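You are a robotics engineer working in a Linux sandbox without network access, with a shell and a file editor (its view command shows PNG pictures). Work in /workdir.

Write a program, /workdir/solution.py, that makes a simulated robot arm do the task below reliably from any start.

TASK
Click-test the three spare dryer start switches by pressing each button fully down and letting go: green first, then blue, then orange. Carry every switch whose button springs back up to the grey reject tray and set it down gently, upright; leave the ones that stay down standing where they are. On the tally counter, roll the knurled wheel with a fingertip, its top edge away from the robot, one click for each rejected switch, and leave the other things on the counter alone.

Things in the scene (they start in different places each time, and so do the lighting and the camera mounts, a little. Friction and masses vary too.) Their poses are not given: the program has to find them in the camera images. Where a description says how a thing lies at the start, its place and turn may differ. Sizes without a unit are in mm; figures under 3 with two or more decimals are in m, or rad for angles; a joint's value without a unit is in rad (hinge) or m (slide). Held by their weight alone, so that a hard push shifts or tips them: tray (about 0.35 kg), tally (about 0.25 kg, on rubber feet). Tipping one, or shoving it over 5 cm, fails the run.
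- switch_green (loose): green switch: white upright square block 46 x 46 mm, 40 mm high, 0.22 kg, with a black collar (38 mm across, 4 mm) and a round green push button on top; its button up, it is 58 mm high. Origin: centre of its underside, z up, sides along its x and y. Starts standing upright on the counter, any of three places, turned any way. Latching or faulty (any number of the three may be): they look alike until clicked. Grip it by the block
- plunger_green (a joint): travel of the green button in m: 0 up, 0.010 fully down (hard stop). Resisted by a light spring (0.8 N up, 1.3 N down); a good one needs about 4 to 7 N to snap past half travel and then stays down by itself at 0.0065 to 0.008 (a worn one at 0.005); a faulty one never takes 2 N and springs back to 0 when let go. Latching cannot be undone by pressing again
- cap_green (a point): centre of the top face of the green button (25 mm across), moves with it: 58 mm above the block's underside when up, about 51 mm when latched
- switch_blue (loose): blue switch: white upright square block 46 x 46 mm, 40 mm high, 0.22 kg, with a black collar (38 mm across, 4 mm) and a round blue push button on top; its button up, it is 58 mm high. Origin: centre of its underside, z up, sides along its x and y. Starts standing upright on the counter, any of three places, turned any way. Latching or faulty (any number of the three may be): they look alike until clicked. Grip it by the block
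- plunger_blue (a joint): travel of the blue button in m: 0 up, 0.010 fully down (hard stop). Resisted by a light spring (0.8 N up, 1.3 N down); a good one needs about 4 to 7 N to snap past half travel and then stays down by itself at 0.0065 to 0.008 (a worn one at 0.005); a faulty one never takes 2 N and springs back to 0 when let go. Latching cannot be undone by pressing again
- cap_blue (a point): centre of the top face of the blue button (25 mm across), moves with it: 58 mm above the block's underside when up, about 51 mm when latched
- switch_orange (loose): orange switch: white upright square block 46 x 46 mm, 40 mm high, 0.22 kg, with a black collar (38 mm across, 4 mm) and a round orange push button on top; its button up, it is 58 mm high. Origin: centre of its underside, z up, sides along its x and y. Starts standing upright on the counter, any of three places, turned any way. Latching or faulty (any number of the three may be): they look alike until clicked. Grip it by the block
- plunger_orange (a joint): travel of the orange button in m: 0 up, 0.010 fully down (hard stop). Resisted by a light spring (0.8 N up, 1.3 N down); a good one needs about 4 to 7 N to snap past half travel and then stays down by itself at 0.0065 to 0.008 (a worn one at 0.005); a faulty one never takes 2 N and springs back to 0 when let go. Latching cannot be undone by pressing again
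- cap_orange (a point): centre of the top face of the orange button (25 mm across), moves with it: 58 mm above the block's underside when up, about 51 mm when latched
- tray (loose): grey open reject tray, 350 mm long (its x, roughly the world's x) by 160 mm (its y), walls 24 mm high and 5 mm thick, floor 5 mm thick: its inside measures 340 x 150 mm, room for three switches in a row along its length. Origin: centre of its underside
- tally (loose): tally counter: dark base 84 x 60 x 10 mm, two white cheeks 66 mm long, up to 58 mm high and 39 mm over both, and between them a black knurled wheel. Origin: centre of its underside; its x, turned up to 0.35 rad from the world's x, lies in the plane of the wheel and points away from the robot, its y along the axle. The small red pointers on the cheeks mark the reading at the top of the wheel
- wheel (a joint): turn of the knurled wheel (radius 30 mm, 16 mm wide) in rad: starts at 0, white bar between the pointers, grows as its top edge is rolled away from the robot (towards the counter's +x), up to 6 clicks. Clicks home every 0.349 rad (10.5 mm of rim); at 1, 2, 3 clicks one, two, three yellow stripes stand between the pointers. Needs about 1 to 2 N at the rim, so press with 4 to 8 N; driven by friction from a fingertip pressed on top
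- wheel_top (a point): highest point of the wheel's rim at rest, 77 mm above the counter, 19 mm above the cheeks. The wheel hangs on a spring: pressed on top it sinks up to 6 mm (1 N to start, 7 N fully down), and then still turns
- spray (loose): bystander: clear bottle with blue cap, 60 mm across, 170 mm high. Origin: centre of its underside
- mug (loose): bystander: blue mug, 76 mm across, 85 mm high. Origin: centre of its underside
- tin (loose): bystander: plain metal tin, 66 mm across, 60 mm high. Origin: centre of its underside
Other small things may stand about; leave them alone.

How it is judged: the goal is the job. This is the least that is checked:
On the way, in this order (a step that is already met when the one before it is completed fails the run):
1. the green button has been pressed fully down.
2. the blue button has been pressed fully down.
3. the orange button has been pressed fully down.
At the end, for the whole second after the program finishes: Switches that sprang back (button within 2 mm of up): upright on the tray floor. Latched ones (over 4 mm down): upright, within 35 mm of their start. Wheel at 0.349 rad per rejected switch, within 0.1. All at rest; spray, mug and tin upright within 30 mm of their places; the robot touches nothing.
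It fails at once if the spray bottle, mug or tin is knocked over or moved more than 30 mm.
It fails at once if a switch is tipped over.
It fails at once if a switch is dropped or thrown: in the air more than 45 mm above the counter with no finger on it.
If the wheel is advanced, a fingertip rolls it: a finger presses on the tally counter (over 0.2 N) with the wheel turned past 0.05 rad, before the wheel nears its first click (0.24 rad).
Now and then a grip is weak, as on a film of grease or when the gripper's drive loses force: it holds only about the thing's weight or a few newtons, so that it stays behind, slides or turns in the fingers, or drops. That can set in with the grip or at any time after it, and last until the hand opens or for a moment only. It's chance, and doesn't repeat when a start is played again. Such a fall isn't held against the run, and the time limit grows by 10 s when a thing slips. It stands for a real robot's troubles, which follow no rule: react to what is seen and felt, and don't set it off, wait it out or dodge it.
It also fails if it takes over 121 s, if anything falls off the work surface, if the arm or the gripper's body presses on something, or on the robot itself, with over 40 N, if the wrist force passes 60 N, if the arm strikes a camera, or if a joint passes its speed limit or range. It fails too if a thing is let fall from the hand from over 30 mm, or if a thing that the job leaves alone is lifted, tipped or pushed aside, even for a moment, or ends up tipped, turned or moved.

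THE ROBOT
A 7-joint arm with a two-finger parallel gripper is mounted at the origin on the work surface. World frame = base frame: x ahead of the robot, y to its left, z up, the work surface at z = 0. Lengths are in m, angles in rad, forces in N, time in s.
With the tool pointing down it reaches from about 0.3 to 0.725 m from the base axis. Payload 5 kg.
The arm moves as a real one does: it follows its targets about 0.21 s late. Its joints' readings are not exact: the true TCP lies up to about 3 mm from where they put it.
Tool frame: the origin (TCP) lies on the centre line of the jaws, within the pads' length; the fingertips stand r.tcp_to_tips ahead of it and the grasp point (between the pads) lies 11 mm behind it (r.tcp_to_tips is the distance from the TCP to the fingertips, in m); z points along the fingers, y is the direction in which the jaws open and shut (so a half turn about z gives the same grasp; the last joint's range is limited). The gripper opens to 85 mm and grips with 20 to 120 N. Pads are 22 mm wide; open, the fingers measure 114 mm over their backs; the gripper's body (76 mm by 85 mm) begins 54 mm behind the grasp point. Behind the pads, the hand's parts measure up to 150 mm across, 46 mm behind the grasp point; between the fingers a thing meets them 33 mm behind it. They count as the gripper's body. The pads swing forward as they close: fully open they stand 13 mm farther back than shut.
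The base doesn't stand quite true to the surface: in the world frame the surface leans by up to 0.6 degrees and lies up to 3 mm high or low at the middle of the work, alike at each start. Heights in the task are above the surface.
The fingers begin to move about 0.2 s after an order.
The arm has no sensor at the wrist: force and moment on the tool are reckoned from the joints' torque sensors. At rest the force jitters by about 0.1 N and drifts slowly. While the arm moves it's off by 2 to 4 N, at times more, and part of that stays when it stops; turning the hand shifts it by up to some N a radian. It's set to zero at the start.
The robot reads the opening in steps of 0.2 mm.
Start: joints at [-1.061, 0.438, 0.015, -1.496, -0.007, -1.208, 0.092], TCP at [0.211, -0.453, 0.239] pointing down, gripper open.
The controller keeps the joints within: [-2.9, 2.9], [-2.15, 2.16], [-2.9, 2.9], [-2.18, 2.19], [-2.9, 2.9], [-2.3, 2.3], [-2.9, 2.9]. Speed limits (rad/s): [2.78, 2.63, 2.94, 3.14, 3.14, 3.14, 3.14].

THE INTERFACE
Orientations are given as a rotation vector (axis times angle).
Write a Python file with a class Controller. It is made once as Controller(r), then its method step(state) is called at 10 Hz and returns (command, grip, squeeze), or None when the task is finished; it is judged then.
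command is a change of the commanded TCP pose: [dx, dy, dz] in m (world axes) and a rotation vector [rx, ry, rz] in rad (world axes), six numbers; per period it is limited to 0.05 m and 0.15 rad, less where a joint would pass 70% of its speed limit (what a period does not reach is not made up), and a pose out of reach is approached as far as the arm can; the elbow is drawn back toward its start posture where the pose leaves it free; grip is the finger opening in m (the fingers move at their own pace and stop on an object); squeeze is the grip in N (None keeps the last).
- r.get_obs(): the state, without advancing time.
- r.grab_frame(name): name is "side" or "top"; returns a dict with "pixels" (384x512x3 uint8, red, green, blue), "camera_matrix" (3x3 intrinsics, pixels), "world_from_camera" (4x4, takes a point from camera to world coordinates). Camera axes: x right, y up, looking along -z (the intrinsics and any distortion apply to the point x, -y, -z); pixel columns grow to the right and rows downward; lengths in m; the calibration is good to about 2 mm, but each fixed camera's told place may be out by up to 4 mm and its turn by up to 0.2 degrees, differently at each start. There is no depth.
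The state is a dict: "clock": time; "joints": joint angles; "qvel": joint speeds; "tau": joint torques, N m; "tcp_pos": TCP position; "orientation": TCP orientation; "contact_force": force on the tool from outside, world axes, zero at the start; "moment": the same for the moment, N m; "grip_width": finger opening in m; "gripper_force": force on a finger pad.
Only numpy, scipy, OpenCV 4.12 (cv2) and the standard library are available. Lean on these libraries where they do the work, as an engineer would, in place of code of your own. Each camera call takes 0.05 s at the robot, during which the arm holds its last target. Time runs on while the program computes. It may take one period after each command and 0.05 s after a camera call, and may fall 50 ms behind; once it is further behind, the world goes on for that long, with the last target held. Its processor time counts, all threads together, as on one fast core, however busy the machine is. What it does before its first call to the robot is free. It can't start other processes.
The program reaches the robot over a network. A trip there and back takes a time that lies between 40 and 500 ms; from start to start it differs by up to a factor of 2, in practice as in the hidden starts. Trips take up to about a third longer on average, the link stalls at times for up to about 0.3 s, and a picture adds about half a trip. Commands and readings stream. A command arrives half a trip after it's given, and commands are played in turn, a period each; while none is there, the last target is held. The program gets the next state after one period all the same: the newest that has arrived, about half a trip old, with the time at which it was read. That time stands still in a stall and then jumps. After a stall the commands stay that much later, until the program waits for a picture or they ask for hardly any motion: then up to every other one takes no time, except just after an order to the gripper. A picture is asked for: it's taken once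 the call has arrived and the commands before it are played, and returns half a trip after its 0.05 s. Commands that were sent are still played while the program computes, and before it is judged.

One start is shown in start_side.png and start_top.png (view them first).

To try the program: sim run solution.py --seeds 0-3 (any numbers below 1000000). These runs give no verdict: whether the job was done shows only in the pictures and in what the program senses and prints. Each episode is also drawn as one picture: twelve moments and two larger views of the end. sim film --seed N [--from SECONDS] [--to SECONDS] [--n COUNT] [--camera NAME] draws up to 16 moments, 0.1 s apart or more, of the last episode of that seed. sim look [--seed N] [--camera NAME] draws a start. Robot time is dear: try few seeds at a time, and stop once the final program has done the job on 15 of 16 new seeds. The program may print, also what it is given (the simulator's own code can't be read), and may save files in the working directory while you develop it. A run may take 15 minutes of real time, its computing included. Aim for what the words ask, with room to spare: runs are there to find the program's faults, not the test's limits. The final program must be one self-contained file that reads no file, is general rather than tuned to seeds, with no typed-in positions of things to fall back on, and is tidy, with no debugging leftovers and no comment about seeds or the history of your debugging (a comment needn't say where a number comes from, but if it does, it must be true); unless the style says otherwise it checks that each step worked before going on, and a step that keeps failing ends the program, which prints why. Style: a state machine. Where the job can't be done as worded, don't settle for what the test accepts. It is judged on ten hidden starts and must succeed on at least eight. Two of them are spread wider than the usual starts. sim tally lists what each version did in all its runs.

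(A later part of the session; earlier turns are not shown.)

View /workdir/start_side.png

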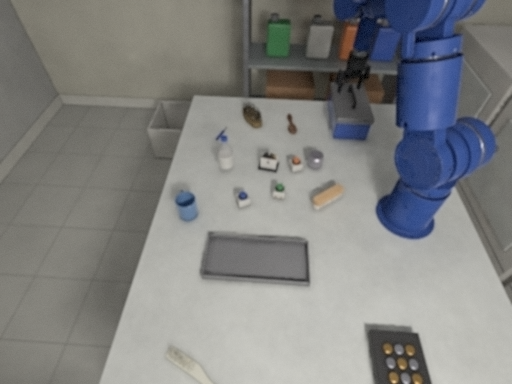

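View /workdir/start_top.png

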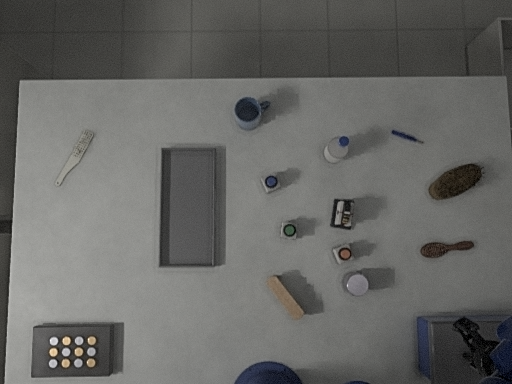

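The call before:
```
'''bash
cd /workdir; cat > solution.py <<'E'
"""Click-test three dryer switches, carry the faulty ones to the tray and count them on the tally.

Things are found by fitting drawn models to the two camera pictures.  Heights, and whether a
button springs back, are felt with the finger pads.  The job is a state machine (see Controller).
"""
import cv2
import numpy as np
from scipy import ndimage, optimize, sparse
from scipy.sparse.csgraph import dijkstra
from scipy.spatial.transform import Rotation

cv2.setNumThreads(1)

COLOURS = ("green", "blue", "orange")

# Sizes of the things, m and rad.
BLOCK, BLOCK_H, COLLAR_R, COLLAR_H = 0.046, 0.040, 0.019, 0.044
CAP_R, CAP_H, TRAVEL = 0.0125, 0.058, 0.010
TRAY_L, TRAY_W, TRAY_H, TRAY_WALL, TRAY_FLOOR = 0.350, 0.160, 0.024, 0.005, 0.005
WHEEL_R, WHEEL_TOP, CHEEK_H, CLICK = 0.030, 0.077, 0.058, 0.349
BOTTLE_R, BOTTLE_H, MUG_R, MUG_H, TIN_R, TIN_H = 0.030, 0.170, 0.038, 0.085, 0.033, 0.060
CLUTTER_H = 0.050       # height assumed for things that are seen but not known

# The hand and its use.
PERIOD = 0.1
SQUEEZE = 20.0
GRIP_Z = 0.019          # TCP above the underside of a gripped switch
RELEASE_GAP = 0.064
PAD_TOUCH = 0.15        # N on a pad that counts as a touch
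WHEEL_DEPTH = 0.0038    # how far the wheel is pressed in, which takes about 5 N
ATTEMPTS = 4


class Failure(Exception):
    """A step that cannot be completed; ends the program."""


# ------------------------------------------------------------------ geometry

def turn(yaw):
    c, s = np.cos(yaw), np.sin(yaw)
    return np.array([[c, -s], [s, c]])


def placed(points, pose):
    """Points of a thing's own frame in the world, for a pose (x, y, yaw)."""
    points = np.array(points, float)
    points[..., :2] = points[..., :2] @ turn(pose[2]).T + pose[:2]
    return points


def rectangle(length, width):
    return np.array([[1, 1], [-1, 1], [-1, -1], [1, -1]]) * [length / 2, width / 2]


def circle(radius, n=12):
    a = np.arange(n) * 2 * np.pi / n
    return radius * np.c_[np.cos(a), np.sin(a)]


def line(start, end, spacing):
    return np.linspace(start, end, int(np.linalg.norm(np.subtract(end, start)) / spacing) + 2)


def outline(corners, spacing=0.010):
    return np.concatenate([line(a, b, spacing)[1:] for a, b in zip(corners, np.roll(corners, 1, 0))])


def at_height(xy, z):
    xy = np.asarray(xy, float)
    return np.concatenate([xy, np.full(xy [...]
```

View /workdir/pics/m.png

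```text
0 1.64 [-0.0019 -0.0011  0.    ] -0.01 240
    green -0.04 0.078 [0.0659] 3 0.04 0.483 0.15
    blue -0.18 0.078 [0.1] 3 0.04 0.55 0.05
    orange 1.21 0.078 [0.0672] 2 0.04 0.638 0.04
1 1.54 [ 0.0001 -0.0013  0.    ] 0.01 245
    green -0.21 0.078 [0.0165] 2 0.04 0.551 0.05
    orange 0.42 0.078 [0.0948] 2 0.04 0.629 0.04
    blue -0.06 0.078 [0.0569] 3 0.04 0.701 0.07
2 1.56 [0.0009 0.0005 0.    ] -0.01 244
    orange 1.37 0.078 [0.0465] 4 0.04 0.545 0.06
    green -0.34 0.078 [0.1] 3 0.04 0.638 0.05
    blue 0.57 0.078 [0.0362] 2 0.04 0.726 0.03
3 1.60 [-0.0005 -0.0007  0.    ] 0.0 235
    orange 1.01 0.078 [0.1] 2 0.04 0.497 0.04
    green 0.81 0.078 [0.0661] 2 0.04 0.579 0.06
    blue 0.80 0.078 [0.0243] 3 0.04 0.657 0.06
4 1.68 [ 0.0015 -0.0004  0.    ] 0.01 234
    blue -0.53 0.078 [0.0306] 3 0.04 0.565 0.06
    orange -0.27 0.078 [0.0382] 4 0.04 0.654 0.07
    green 0.37 0.078 [0.1] 3 0.04 0.729 0.06
5 1.86 [ 0.0001 -0.0003  0.    ] -0.01 247
    blue 0.43 0.078 [0.0246] 2 0.04 0.564 0.04
    orange 0.65 0.078 [0.0468] 3 0.04 0.642 0.05
    green -0.11 0.078 [0.1] 3 0.04 0.713 0.06
6 1.68 [0.0012 0.0003 0.    ] -0.02 209
    green -0.51 0.078 [0.0653] 3 0.04 0.485 0.07
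    blue 1.43 0.078 [0.0482] 4 0.04 0.566 0.05
    orange -0.01 0.078 [0.0568] 2 0.04 0.652 0.03
7 1.60 [ 0.0013 -0.0003  0.    ] -0.01 239
    blue 1.06 0.078 [0.0347] 2 0.04 0.524 0.05
    orange 0.67 0.078 [0.0305] 4 0.04 0.614 0.05
    green 0.28 0.078 [0.0705] 3 0.04 0.692 0.08
8 1.74 [-0.0011 -0.0018  0.    ] -0.01 236
    blue -0.08 0.078 [0.0389] 4 0.04 0.421 0.07
    orange 0.27 0.078 [0.0692] 2 0.04 0.486 0.06
    green 0.20 0.078 [0.0337] 3 0.04 0.554 0.04
9 2.03 [-0.0017  0.0017  0.    ] 0.0 240
    orange 0.53 0.078 [0.0391] 2 0.04 0.434 0.04
    blue 1.65 0.078 [0.0267] 2 0.04 0.54 0.05
    green -0.70 0.078 [0.0938] 3 0.04 0.644 0.05
10 1.69 [-0.0002  0.0004  0.    ] -0.01 236
    green 0.54 0.078 [0.0374] 4 0.04 0.599 0.10
    blue 0.27 0.078 [0.0417] 3 0.04 0.669 0.06
    orange 0.30 0.078 [0.1] 3 0.04 0.73 0.08
11 1.66 [ 0.003  -0.0013  0.    ] 0.01 240
    green 0.21 0.078 [0.0329] 2 0.04 0.451 0.05
    orange 0.55 0.078 [0.1] 2 0.04 0.53 0.06
    blue -0.24 0.078 [0.0521] 2 0.04 0.611 0.06
12 1.79 [-0.0003 -0.0006  0.    ] -0.01 246
    green -0.53 0.078 [0.0574] 3 0.04 0.571 0.06
    blue -0.40 0.078 [0.0477] 2 0.04 0.641 0.05
    orange 0.43 0.078 [0.066] 3 0.04 0.723 0.05
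13 1.63 [-0.0026 -0.0006  0.    ] 0.0 222
    orange 1.37 0.078 [0.0343] 2 0.04 0.584 0.04
    blue 0.59 0.078 [0.0689] 2 0.04 0.666 0.04
    green 0.19 0.078 [0.0356] 3 0.04 0.742 0.10
14 2.91 [ 0.0016 -0.0014  0.    ] 0.0 246
    blue 0.07 0.078 [0.0304] 2 0.04 0.521 0.20
    orange 0.41 0.078 [0.0859] 3 0.04 0.595 0.06
    green 0.23 0.078 [0.0272] 2 0.04 0.671 0.06
15 2.22 [-0.0016  0.0003  0.    ] 0.0 178
    blue 1.49 0.072 [0.0143] 2 0.04 0.41 0.02
    green 0.80 0.078 [0.0188] 2 0.04 0.497 0.03
    orange -0.30 0.078 [0.0248] 2 0.04 0.573 0.03
16 1.90 [ 0.0023 -0.0005  0.    ] 0.01 232
    blue 0.68 0.078 [0.0328] 4 0.04 0.486 0.17
    green 0.39 0.078 [0.062] 3 0.04 0.566 0.05
    orange -0.15 0.078 [0.0325] 2 0.04 0.653 0.05
17 2.14 [ 0.0024 -0.0027  0.    ] -0.01 209
    green 0.02 0.078 [0.0676] 2 0.04 0.547 0.05
    orange 0.54 0.078 [0.1] 2 0.04 0.629 0.05
    blue 0.39 0.078 [0.0308] 3 0.04 0.703 0.11
18 1.92 [-0.0005  0.0003  0.    ] -0.01 232
    blue -0.08 0.078 [0.0292] 4 0.04 0.464 0.12
    orange 0.00 0.078 [0.0265] 2 0.04 0.528 0.08
    green -0.40 0.078 [0.0428] 2 0.04 0.605 0.05
19 1.98 [ 0.0009 -0.0024  0.    ] -0.02 235
    orange 1.57 0.078 [0.0356] 2 0.04 0.402 0.05
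    green 0.24 0.078 [0.0678] 2 0.04 0.485 0.05
    blue 0.31 0.078 [0.0551] 3 0.04 0.553 0.05
```

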